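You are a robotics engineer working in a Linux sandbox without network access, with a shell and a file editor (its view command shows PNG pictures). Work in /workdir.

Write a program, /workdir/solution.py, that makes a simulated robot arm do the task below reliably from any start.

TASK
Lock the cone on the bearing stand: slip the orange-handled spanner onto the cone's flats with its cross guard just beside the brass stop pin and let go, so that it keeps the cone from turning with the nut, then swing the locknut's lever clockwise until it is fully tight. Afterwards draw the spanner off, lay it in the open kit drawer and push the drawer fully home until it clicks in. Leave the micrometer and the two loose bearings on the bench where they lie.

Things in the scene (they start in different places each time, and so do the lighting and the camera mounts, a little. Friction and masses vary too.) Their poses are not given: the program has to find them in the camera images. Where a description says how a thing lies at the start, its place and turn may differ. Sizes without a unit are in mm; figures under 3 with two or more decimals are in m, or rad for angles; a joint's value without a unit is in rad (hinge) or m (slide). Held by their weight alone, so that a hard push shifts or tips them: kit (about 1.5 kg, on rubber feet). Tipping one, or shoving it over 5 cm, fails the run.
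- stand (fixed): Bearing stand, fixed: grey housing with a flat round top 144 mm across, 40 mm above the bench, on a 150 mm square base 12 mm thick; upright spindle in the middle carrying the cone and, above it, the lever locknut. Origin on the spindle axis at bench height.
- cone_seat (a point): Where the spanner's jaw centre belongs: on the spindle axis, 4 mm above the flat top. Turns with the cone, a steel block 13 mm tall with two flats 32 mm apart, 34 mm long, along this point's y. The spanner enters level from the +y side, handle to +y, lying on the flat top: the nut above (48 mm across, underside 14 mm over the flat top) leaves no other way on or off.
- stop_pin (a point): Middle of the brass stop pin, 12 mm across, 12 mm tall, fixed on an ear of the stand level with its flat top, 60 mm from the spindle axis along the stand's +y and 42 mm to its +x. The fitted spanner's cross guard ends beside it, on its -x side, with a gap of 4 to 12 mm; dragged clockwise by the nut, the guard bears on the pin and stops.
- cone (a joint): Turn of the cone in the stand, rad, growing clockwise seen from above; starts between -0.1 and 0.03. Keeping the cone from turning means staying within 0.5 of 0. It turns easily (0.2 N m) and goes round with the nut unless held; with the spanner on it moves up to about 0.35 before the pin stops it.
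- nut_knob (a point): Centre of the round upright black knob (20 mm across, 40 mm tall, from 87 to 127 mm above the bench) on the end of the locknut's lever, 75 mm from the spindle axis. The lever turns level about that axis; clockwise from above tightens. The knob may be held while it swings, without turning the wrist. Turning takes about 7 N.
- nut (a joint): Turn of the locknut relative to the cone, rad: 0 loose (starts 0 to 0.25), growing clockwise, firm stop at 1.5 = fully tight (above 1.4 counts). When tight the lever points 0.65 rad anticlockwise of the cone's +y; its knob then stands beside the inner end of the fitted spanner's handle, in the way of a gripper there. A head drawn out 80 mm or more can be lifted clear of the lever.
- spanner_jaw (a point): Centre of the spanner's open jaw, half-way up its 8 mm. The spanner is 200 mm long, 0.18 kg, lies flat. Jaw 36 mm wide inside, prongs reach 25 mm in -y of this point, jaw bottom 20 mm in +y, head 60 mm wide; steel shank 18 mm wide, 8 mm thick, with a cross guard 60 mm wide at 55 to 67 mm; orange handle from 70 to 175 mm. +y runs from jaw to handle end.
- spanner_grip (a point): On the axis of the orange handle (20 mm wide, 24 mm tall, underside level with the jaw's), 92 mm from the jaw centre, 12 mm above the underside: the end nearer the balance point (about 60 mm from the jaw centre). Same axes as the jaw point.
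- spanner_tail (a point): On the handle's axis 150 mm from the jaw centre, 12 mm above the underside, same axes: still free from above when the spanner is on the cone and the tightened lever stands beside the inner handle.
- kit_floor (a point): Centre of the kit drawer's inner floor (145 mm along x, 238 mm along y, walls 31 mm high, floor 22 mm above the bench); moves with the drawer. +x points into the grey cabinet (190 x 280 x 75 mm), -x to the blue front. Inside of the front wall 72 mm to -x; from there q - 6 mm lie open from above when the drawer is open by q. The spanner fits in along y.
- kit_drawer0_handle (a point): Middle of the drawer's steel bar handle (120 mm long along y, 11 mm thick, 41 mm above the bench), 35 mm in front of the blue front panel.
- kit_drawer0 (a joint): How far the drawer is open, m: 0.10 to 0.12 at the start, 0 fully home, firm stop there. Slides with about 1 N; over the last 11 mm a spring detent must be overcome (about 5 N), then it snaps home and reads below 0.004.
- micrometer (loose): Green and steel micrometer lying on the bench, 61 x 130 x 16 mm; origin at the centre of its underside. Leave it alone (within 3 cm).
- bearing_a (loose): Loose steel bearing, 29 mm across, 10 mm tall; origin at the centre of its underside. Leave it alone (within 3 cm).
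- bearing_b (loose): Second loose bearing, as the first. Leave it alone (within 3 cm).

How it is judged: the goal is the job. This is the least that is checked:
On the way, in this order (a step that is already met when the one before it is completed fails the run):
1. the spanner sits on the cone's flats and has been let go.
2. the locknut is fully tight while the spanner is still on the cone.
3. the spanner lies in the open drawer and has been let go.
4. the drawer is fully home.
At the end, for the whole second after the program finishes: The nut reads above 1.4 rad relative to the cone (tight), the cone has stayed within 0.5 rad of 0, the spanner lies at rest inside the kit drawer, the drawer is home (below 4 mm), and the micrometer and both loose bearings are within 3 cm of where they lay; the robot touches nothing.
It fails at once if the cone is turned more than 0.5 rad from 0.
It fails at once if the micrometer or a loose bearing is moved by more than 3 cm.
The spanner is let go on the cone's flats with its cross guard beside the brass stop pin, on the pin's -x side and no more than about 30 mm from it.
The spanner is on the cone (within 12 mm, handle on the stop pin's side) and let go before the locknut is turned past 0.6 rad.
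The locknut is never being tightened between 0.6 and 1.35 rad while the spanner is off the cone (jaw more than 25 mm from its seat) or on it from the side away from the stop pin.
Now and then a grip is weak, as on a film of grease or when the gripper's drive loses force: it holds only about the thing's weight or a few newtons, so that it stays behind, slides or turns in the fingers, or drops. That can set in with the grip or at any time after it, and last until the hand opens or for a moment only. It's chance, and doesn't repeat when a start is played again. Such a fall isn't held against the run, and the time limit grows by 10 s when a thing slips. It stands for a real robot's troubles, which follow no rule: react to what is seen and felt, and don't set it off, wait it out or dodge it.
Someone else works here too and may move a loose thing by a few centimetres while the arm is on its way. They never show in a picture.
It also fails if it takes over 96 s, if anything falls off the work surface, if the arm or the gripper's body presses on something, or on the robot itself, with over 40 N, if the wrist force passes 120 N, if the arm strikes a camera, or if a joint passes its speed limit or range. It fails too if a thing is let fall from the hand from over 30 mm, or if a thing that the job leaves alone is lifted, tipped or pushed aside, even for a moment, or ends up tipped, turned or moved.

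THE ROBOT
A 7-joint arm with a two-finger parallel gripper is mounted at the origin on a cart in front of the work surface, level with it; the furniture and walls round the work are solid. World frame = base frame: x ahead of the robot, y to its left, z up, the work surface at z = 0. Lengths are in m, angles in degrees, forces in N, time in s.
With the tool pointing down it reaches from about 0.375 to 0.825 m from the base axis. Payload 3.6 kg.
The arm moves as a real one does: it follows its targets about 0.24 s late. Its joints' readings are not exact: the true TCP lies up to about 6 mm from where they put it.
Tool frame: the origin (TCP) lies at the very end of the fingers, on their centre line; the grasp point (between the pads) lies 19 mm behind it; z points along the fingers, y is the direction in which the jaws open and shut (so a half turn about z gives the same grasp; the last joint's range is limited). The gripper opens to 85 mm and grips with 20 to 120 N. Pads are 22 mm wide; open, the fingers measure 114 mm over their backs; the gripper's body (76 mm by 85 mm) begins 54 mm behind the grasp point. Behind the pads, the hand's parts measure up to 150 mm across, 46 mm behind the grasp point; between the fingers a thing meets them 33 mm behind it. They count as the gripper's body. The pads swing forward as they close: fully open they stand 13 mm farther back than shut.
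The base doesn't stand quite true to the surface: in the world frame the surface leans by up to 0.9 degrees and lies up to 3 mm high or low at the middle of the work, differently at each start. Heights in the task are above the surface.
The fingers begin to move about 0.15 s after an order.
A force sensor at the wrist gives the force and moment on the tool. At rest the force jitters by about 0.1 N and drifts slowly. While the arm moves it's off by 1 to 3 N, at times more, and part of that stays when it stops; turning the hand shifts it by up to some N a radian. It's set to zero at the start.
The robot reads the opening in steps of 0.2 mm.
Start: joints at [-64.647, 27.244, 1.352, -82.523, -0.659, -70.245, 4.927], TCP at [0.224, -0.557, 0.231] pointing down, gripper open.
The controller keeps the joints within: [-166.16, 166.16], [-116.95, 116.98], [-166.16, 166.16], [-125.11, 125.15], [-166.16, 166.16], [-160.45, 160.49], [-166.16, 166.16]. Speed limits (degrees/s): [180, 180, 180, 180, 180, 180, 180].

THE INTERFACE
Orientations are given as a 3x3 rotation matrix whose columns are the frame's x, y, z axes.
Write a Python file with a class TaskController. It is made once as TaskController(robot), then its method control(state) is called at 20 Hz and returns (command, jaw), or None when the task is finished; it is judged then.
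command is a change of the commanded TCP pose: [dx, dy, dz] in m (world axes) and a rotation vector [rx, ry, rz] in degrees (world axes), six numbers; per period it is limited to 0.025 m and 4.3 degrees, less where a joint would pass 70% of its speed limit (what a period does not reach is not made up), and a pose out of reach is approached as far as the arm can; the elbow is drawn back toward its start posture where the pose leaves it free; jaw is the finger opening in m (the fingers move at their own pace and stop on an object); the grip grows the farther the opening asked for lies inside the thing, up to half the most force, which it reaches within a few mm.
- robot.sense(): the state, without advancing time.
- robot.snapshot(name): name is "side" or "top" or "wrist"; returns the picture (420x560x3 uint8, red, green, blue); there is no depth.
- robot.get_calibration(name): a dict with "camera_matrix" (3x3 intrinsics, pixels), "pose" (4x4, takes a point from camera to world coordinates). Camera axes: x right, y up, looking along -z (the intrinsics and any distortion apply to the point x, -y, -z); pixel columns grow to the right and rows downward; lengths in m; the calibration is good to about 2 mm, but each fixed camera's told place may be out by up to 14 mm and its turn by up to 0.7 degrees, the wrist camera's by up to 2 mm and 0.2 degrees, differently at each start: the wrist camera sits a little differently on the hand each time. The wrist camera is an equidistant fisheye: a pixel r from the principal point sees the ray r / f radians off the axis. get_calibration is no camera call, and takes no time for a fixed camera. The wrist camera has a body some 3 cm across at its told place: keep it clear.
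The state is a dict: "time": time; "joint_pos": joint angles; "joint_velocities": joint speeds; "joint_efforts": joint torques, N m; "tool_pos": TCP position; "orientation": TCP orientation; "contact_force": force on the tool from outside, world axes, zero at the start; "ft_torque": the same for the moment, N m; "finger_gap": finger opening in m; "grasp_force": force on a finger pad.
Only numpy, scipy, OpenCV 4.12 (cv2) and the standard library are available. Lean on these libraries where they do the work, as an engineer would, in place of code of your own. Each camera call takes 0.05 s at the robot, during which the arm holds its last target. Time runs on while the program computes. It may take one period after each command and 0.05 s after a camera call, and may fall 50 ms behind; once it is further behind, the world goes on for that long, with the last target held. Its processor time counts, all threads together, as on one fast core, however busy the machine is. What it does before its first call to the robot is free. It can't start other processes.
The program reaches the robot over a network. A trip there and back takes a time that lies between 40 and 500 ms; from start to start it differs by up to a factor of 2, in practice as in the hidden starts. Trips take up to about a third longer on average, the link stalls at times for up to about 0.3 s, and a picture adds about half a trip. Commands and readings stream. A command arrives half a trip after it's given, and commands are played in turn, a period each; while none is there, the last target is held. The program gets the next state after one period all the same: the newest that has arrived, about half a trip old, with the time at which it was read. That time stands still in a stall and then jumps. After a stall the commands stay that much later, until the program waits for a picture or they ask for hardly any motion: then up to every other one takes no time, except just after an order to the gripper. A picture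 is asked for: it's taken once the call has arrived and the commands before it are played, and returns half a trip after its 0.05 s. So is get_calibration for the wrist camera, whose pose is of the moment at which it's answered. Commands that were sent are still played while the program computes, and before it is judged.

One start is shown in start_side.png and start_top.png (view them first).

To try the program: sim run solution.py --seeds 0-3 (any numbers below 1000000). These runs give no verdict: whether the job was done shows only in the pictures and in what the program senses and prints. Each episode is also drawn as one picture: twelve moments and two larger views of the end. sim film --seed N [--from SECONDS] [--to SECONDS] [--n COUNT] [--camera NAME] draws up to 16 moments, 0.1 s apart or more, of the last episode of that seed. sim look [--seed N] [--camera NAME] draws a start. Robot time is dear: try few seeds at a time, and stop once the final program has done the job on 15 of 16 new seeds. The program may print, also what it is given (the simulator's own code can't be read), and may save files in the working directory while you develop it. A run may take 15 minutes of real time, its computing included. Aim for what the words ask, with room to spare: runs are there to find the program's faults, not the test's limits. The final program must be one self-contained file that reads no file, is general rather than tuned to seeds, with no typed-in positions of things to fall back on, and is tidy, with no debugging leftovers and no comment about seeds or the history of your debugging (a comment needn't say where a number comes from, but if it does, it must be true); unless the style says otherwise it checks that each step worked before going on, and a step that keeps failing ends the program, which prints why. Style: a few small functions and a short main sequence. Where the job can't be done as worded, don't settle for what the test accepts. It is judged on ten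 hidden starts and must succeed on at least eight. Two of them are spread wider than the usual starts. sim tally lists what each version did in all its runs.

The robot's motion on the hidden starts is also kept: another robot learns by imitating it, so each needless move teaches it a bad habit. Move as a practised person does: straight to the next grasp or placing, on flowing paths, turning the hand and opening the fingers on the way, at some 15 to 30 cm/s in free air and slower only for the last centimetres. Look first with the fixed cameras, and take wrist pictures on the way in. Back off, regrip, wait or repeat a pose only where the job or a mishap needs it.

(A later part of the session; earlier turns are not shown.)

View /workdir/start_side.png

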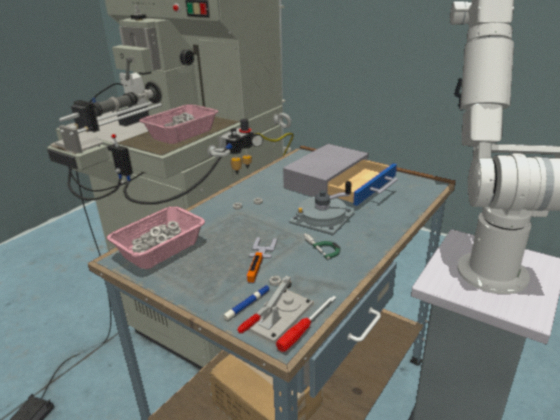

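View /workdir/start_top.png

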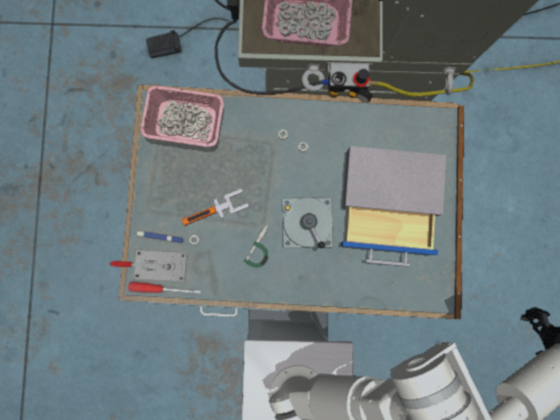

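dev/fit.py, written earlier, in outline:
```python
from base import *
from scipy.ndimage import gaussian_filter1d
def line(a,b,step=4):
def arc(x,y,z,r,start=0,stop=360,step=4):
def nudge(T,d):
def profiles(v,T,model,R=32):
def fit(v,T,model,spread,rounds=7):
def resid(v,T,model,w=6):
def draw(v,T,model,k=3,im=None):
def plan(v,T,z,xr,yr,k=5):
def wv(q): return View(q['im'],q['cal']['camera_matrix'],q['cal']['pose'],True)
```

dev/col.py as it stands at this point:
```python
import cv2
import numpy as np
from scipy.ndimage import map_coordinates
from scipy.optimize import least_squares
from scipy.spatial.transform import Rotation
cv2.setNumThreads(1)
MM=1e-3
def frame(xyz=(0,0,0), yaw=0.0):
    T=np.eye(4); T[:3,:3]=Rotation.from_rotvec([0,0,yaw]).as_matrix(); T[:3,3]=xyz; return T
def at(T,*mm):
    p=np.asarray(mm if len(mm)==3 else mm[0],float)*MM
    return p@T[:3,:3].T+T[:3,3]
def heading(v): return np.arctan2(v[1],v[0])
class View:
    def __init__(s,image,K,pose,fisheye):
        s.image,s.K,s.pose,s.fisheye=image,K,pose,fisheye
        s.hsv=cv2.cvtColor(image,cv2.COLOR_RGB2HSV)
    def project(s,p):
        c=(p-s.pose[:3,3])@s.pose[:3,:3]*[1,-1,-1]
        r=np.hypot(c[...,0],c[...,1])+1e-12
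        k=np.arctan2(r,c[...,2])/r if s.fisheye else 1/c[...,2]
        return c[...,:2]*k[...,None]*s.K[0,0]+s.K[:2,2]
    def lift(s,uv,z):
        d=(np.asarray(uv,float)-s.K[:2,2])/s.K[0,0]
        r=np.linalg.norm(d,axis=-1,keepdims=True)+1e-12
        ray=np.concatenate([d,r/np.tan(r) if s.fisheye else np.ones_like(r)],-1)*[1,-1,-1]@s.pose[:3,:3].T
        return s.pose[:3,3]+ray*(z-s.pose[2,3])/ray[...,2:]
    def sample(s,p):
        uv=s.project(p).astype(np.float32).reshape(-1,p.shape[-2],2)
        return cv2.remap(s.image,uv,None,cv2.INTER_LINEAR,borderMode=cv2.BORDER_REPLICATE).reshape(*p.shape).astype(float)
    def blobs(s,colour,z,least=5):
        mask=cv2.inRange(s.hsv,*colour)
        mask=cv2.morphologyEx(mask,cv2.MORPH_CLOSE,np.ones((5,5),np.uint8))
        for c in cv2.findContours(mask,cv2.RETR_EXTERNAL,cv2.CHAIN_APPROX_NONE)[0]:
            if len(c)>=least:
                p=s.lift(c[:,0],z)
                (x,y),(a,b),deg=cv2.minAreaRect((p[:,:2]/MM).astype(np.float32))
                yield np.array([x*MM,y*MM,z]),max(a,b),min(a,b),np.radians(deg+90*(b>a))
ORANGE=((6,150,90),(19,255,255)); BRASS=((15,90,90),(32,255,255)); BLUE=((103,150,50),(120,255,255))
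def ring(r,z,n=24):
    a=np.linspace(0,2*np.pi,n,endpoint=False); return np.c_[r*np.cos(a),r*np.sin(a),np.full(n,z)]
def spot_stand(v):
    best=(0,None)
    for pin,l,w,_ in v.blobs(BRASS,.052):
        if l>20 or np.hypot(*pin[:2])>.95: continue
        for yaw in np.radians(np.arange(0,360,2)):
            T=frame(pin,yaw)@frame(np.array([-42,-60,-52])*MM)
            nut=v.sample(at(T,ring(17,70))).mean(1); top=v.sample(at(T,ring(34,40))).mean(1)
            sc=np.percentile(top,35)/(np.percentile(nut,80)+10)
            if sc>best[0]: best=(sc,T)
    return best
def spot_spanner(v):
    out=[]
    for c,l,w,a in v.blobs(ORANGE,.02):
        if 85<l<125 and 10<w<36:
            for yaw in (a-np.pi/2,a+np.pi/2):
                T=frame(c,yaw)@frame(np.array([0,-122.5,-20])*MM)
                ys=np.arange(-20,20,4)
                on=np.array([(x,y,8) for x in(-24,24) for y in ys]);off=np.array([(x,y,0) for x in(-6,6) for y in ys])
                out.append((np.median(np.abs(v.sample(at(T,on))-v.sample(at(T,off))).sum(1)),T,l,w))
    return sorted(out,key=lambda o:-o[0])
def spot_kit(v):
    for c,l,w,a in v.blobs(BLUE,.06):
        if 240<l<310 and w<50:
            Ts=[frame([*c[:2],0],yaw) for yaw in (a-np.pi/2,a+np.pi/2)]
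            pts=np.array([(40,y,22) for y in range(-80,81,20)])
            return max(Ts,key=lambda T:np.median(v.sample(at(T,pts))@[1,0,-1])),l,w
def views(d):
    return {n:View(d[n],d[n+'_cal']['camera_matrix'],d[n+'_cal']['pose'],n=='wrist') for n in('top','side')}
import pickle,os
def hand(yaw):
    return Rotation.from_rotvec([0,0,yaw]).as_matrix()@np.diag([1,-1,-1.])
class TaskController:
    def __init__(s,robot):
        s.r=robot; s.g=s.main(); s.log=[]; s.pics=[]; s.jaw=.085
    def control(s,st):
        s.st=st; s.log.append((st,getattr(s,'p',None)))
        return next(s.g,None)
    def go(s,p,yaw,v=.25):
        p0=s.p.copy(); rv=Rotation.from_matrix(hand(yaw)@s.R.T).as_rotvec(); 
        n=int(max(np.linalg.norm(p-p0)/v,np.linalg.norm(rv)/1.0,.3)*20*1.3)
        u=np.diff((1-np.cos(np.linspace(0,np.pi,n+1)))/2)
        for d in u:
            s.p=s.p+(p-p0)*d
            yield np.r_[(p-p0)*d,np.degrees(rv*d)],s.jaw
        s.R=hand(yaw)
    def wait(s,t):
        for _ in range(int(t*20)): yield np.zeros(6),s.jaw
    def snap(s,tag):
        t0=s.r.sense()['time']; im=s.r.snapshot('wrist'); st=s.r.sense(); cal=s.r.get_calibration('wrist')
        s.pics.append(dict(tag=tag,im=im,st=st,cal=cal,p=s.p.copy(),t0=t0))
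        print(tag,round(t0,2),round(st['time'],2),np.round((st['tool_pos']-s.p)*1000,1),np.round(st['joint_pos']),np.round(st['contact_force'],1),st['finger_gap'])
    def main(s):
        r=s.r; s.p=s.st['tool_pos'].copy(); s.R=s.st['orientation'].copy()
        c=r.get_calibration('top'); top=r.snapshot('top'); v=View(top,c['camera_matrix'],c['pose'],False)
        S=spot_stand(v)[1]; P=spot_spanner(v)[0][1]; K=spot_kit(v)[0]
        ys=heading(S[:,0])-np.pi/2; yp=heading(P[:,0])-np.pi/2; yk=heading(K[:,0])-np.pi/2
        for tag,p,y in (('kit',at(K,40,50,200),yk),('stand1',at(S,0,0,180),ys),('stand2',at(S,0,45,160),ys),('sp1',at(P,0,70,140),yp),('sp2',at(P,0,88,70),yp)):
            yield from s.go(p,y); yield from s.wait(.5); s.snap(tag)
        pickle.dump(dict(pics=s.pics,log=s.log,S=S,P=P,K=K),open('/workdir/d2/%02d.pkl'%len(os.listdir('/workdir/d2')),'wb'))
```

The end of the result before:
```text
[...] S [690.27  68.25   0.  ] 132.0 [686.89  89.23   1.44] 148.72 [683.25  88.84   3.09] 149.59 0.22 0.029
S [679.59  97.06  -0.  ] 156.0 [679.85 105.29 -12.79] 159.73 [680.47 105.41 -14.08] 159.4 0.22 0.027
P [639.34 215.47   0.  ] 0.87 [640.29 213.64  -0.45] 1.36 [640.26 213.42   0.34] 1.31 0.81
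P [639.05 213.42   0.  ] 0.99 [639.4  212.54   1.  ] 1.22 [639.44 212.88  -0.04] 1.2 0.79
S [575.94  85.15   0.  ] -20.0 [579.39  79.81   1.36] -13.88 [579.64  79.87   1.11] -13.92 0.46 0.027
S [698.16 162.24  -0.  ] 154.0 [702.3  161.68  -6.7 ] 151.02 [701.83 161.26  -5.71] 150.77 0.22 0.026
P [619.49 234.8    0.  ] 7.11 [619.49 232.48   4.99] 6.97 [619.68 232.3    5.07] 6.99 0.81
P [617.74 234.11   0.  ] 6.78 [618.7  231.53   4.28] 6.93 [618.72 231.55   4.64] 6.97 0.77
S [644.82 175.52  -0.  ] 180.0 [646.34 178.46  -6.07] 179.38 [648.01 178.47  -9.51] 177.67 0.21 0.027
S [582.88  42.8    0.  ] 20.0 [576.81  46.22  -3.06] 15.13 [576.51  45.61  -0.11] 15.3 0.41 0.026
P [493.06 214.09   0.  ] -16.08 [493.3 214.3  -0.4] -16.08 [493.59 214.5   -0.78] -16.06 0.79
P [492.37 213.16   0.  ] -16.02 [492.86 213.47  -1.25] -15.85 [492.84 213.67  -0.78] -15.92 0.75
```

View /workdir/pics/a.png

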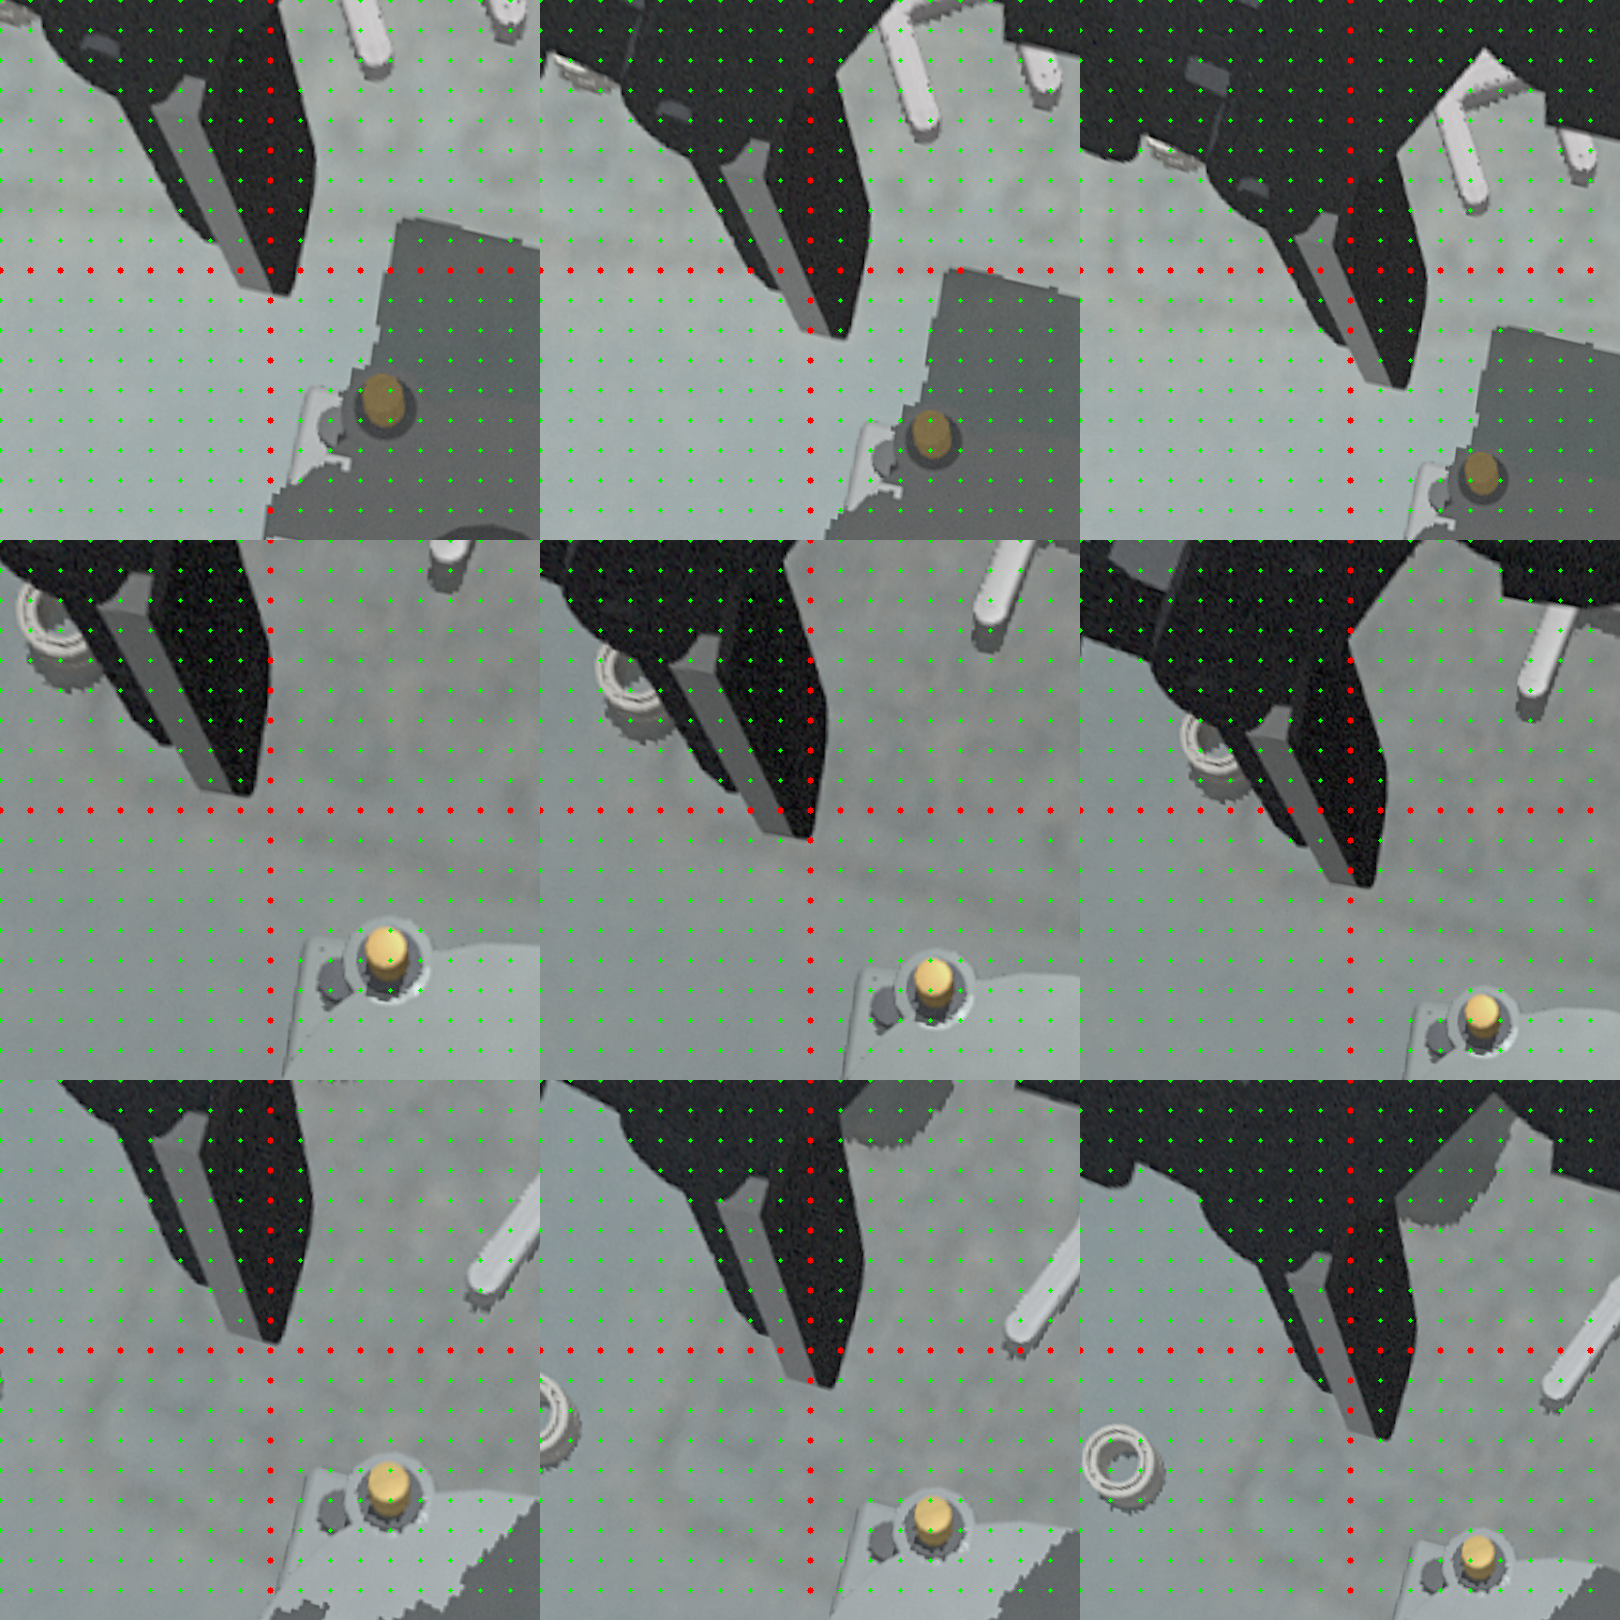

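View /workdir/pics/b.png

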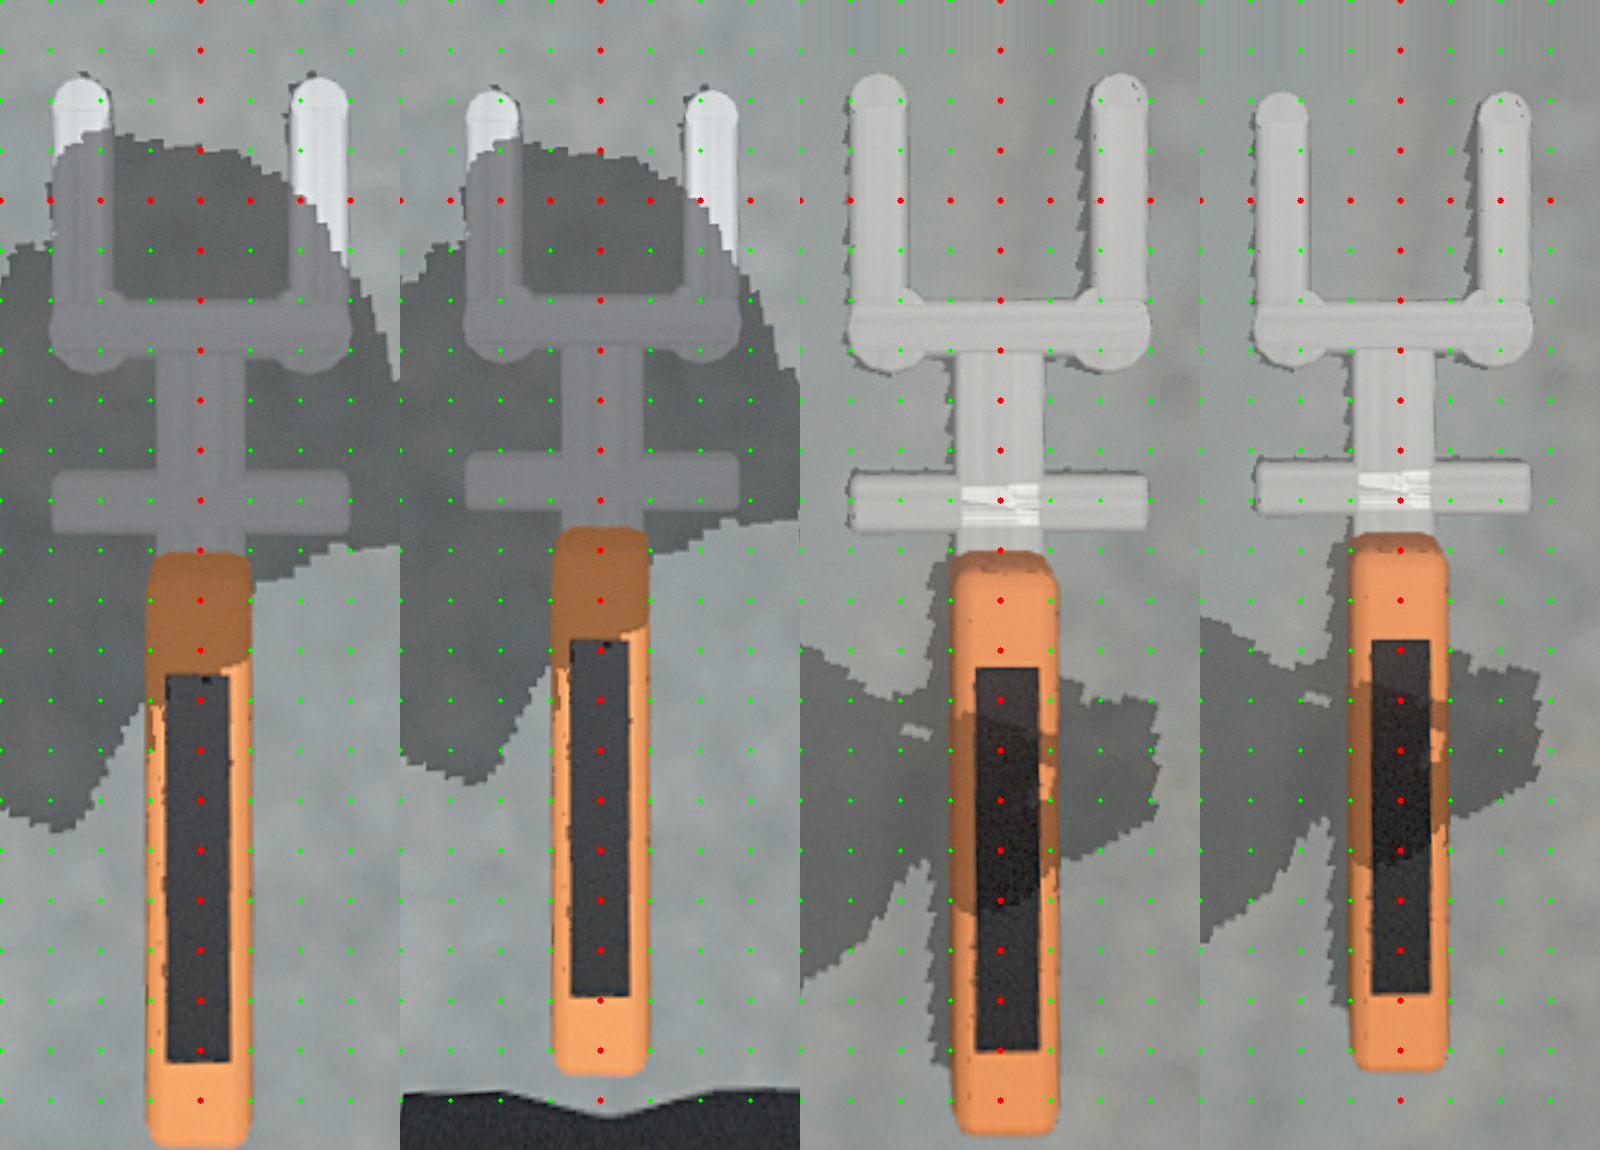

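```bash
cd /workdir; cat > dev/t3.py <<'E'
import sys,pickle,glob,time; sys.path.insert(0,'dev')
from fit import *
np.set_printoptions(precision=2,suppress=True,linewidth=150)
ds=[pickle.load(open(f,'rb')) for f in sorted(glob.glob('d2/*.pkl'))]
f=lambda T:(T[:3,3]*1e3,round(np.degrees(heading(T[:,0])),2))
A=[];B=[]
for d in ds:
    for k in (1,2):
        v=wv(d['pics'][k]); S=d['S'].copy(); pin=at(S,42,60,50)
        c=min((b[0] for b in v.blobs(((15,90,50),(32,255,255)),.05) if 8<b[1]<22),key=lambda c:np.linalg.norm(c-pin)); S[:3,3]+=c-pin
        S1,sc=fit(v,S,STAND,(4,4,4,0,0,3)); S2,sc=fit(v,S1,STAND,(1,1,2,0,0,1))
        print('S',*f(S),*f(S1),*f(S2),round(sc,2))
    A.append(np.hstack([plan(v,S2,z,(-90,90),(-90,90),4) for z in (14,40,70)]))
    v=wv(d['pics'][0]); B.append(np.hstack([plan(v,d['K'],z,(-70,140),(-140,160),3) for z in (41,53,68)]))
cv2.imwrite('pics/a.png',np.vstack([A[1],A[3]]));cv2.imwrite('pics/b.png',np.vstack([B[1],B[3]]))
E
OMP_NUM_THREADS=1 python3 dev/t3.py
```

View /workdir/pics/a.png

View /workdir/pics/b.png

```text
S [533.77 -36.7    0.  ] 4.0 [534.2  -33.45  -4.5 ] 3.74 [534.2  -33.33  -5.1 ] 3.54 0.58
S [532.21 -37.23   0.  ] 4.0 [532.81 -33.99  -5.53] 3.56 [532.9  -33.9   -5.97] 3.8 0.52
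S [563.57   8.32   0.  ] -12.0 [564.62  10.69  -4.25] -10.92 [564.6   10.45  -4.08] -11.08 0.58
S [562.99   8.63   0.  ] -12.0 [563.74  10.27  -3.94] -11.21 [563.81  10.18  -4.2 ] -11.11 0.47
S [579.89  79.64   0.  ] -14.0 [579.45  79.89   0.8 ] -13.99 [579.48  79.91   1.31] -13.96 0.46
S [579.06  78.43   0.  ] -14.0 [579.12  78.95   0.61] -13.65 [579.04  78.81   0.99] -13.6 0.56
S [580.94  44.39   0.  ] 18.0 [577.97  46.06   0.95] 15.39 [577.8   46.04   0.75] 15.34 0.44
S [579.89  43.94   0.  ] 18.0 [576.39  45.42  -0.18] 15.29 [576.43  45.72  -0.51] 15.36 0.4
```

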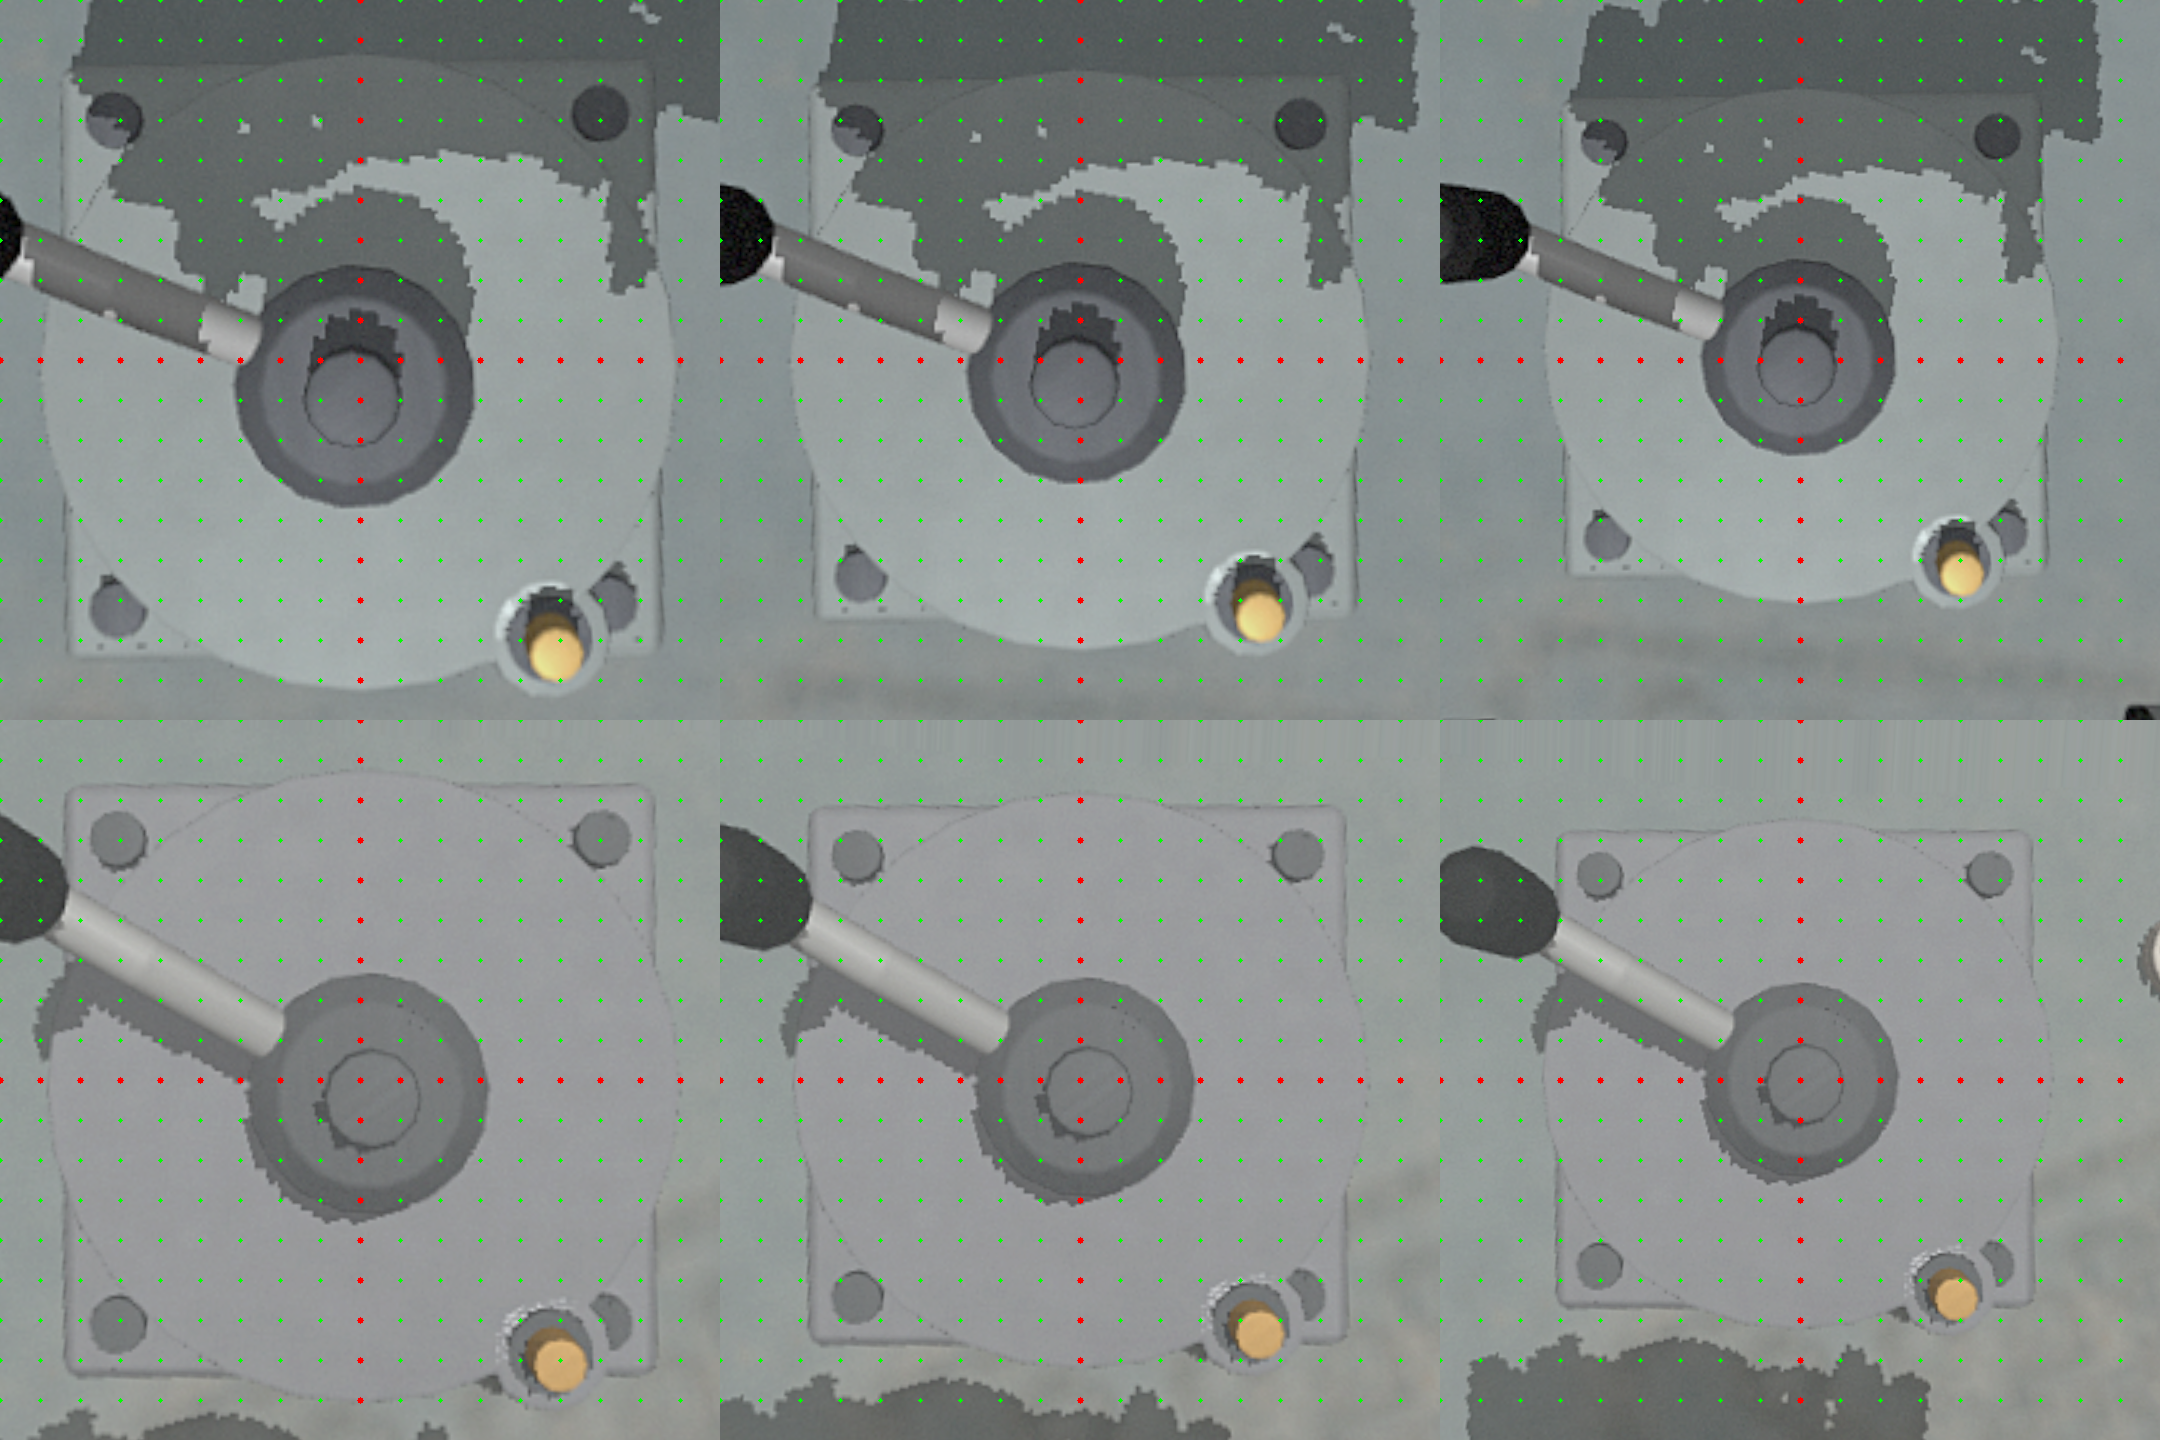

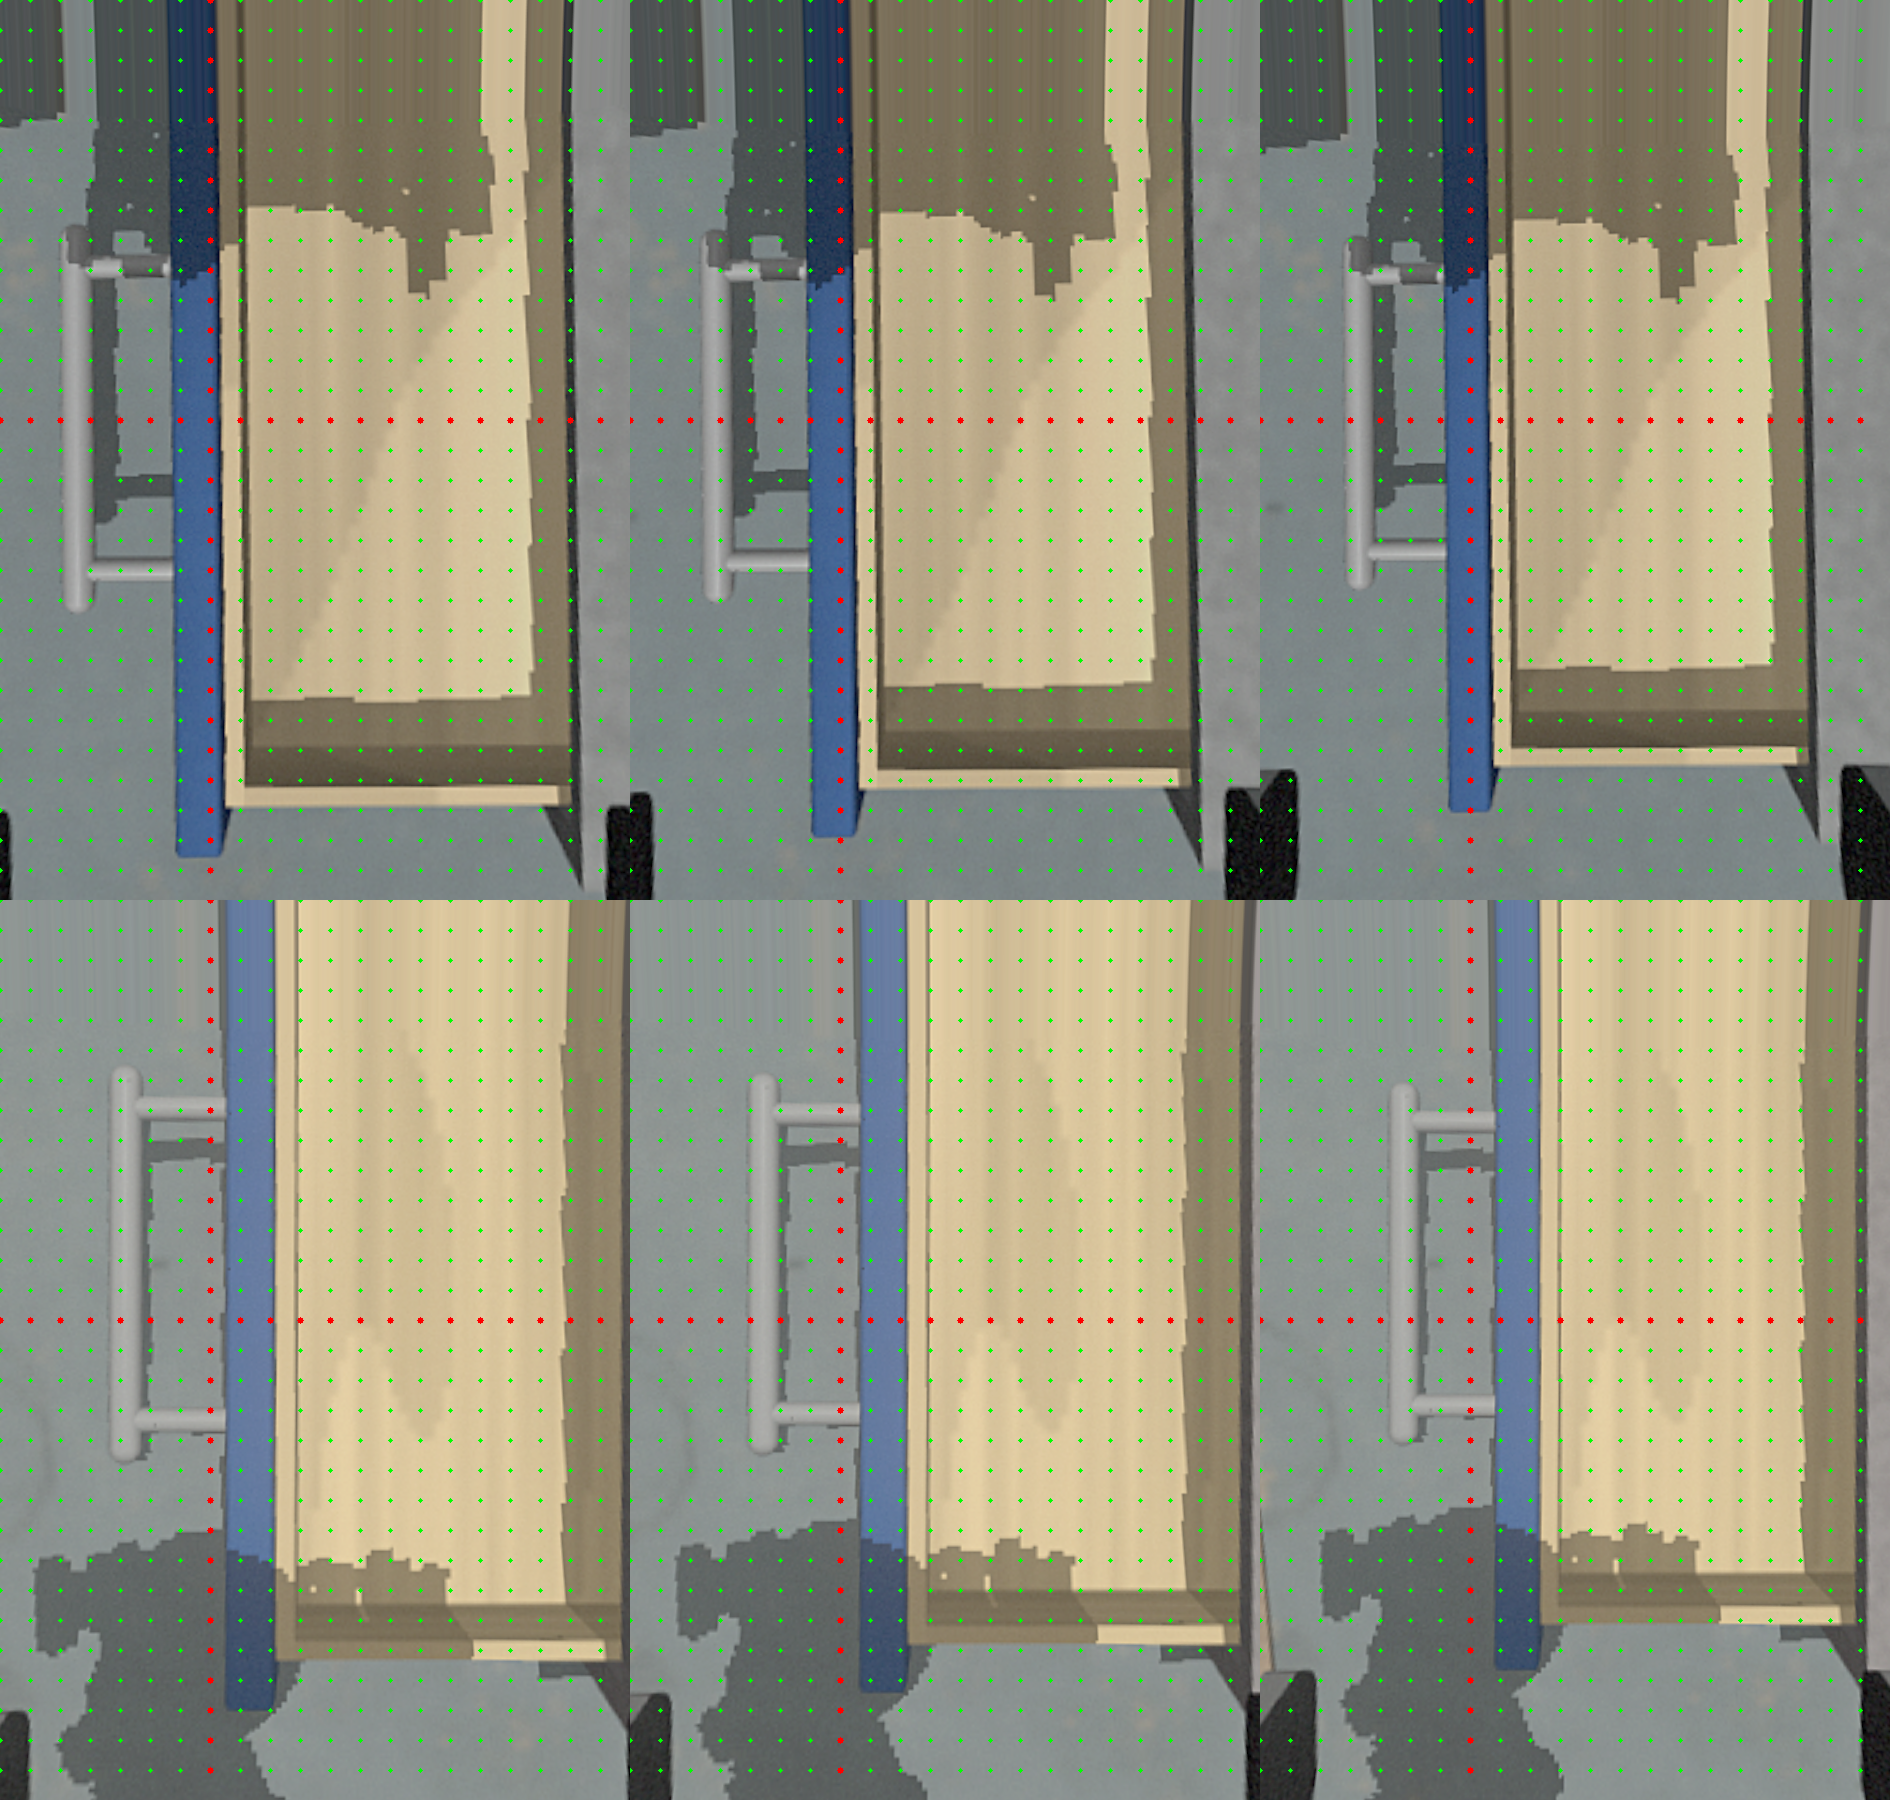

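```bash
cd /workdir; mkdir -p d3; python3 - <<'E'
s=open('dev/col.py').read()
i=s.index("        for tag,p,y in (('kit'")
s=s[:i]+'''        c=at(S,0,45,160)
        yield from s.go(c,ys); yield from s.wait(.6); s.snap('first')
        for tag,d,dy in (('-y',(0,30,0),0),('+x',(-30,0,0),0),('-x',(30,0,0),0),('-z',(0,0,30),0),('+z',(0,0,-12),0),('+y',(0,-30,0),0),('-yaw',(0,0,0),.2),('+yaw',(0,0,0),-.2)):
            yield from s.go(c+np.array(d)*MM,ys+dy,.1); yield from s.wait(.3); yield from s.go(c,ys,.1); yield from s.wait(.6); s.snap(tag)
        s.jaw=0
        yield from s.go(at(S,0,55,60),ys); yield from s.wait(.6)
        f0=s.st['contact_force'].copy()
        for i in range(200):
            s.p=s.p+[0,0,-.0003]; yield np.array([0,0,-.0003,0,0,0]),0
            f=s.st['contact_force']-f0
            if f[2]>1: print(round(s.st['time'],2),np.round(s.p[2]*1e3,1),np.round(s.st['tool_pos'][2]*1e3,2),np.round(f,1))
            if f[2]>10: break
        for i in range(14):
            yield np.zeros(6),0
            print(round(s.st['time'],2),np.round(s.p[2]*1e3,1),np.round(s.st['tool_pos'][2]*1e3,2),np.round(s.st['contact_force']-f0,1))
        pickle.dump(dict(pics=s.pics,log=s.log,S=S,P=P,K=K),open('/workdir/d3/%.4f.pkl'%S[0,3],'wb'))
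'''
open('dev/col2.py','w').write(s)
E
sim run dev/col2.py --seeds 4-5
```

```text
seed 4: ran (26.33 s, 0.52 s of it while the program computed)
  peaks (forces smoothed over 0.04 s; joint_speed as a share of its limit): {'wrist_N': 23.21, 'joint_speed': 0.3}
  printed:
    first 4.78 5.1 [ 1.  -0.6  3.7] [  7.  25.   3. -98.  -2. -58. 114.] [-0.3  2.6 -0.2] 0.085007
    -y 6.77 6.92 [1.3 0.1 3.2] [  9.  25.   1. -97.  -1. -58. 113.] [-0.1  2.4 -0.1] 0.085007
    +x 8.57 8.72 [ 1.1 -0.3  3.6] [ 10.  25.  -0. -97.  -0. -58. 112.] [-0.4  2.4 -0.2] 0.085007
    -x 10.38 10.52 [0.9 0.5 3.6] [ 11.  25.  -1. -97.   0. -58. 112.] [-0.7  2.4  0. ] 0.085007
    -z 12.17 12.32 [ 1.1 -0.5  3.9] [ 11.  25.  -1. -97.   0. -58. 111.] [-0.3  2.8  0. ] 0.085007
    +z 13.97 14.12 [ 0.9 -0.6  3.5] [ 11.  25.  -2. -97.   0. -58. 111.] [-0.2  2.5 -0.1] 0.085007
    +y 15.78 15.92 [0.8 0.2 4.3] [ 11.  25.  -2. -97.   1. -58. 111.] [-0.3  2.3  0.1] 0.085007
    -yaw 17.57 17.72 [ 0.9 -0.6  3.7] [ 11.  25.  -2. -97.   1. -58. 111.] [-0.   2.8  0.1] 0.085007
    +yaw 19.38 19.52 [ 1.1 -0.4  3.6] [ 11.  25.  -2. -97.   1. -58. 111.] [-0.3  2.6  0. ] 0.085007
    24.12 39.3 44.72 [-0.3  0.4  4. ]
    24.18 39.0 44.7 [-0.2 -0.1  5.1]
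    24.23 38.7 44.67 [-0.4  0.5  7.4]
    24.27 38.4 44.65 [-0.3  0.7 10.5]
    24.32 38.4 44.63 [-0.3  0.9 12.9]
    24.38 38.4 44.6 [-1.4  1.  15.6]
    24.43 38.4 44.59 [-2.1  1.  18. ]
    24.48 38.4 44.57 [-2.6  1.1 19.5]
    24.52 38.4 44.57 [-3.2  1.3 20.6]
    24.57 38.4 44.56 [-3.7  1.3 21.3]
    24.62 38.4 44.56 [-3.6  1.4 21.9]
    24.68 38.4 44.56 [-3.8  1.3 22.2]
    24.72 38.4 44.56 [-3.8  1.2 22.5]
    24.77 38.4 44.56 [-3.8  1.3 22.6]
    24.82 38.4 44.55 [-3.8  1.3 22.8]
    24.88 38.4 44.55 [-4.   1.3 22.7]
    24.93 38.4 44.55 [-3.9  1.3 22.9]
    24.98 38.4 44.55 [-3.9  1.4 22.9]
seed 5: ran (26.91 s, 0.29 s of it while the program computed)
  peaks (forces smoothed over 0.04 s; joint_speed as a share of its limit): {'wrist_N': 26.44, 'joint_speed': 0.3}
  printed:
    first 4.57 4.81 [-4.5 -1.6  2.6] [  10.   20.    5. -105.   -2.  -56.  112.] [ 2.1 -0.   0.1] 0.085007
    -y 6.48 6.65 [-5.1  0.4  2.2] [  13.   21.    1. -104.   -1.  -56.  110.] [ 2.7 -0.1  0.2] 0.085007
    +x 8.32 8.49 [-4.5 -2.3  2.6] [  14.   21.   -1. -103.    0.  -56.  109.] [ 2.1  0.2 -0.2] 0.085007
    -x 10.17 10.33 [-4.4 -1.4  2.6] [  15.   21.   -2. -103.    1.  -56.  109.] [ 2.3  0.  -0.3] 0.085007
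    -z 12.01 12.18 [-4.4 -1.4  2.8] [  15.   22.   -3. -103.    1.  -56.  108.] [ 2.1  0.  -0. ] 0.085007
    +z 13.85 14.01 [-4.6 -1.5  2.5] [  16.   22.   -3. -103.    1.  -56.  108.] [2.1 0.  0.1] 0.085007
    +y 15.68 15.83 [-4.7 -1.1  2.8] [  16.   22.   -3. -103.    1.  -56.  108.] [ 2. -0.  0.] 0.085007
    -yaw 17.52 17.68 [-4.6 -1.5  2.6] [  16.   22.   -4. -103.    2.  -56.  108.] [ 1.7  0.  -0.6] 0.085007
    +yaw 19.35 19.51 [-4.4 -1.4  2.6] [  16.   22.   -3. -103.    1.  -56.  108.] [ 2.1 -0.  -0. ] 0.085007
    24.68 36.0 40.44 [-0.   0.3  2.4]
    24.73 35.7 40.4 [-0.3  0.6  5.5]
    24.78 35.4 40.36 [-0.3  0.8  8.2]
    24.83 35.1 40.32 [-0.3  1.  10.9]
    24.88 35.1 40.3 [-0.1  1.1 13.6]
    24.93 35.1 40.27 [-0.5  1.4 15.9]
    24.98 35.1 40.24 [-1.   1.5 19.3]
    25.03 35.1 40.22 [-1.6  1.7 21.4]
    25.08 35.1 40.21 [-2.1  1.6 22.8]
    25.13 35.1 40.2 [-2.6  1.6 23.9]
    25.18 35.1 40.19 [-2.6  1.6 24.5]
    25.23 35.1 40.19 [-2.7  1.6 24.8]
    25.28 35.1 40.19 [-2.9  1.5 25.3]
    25.33 35.1 40.19 [-2.8  1.7 25.5]
    25.38 35.1 40.19 [-2.9  1.7 25.6]
    25.43 35.1 40.18 [-2.9  1.6 25.8]
    25.48 35.1 40.18 [-3.   1.6 26. ]
    25.53 35.1 40.18 [-3.   1.7 25.9]
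seed 4 drawn, picture: /workdir/pics/film_22_4.png
seed 5 drawn, picture: /workdir/pics/film_22_5.png
2 run
```

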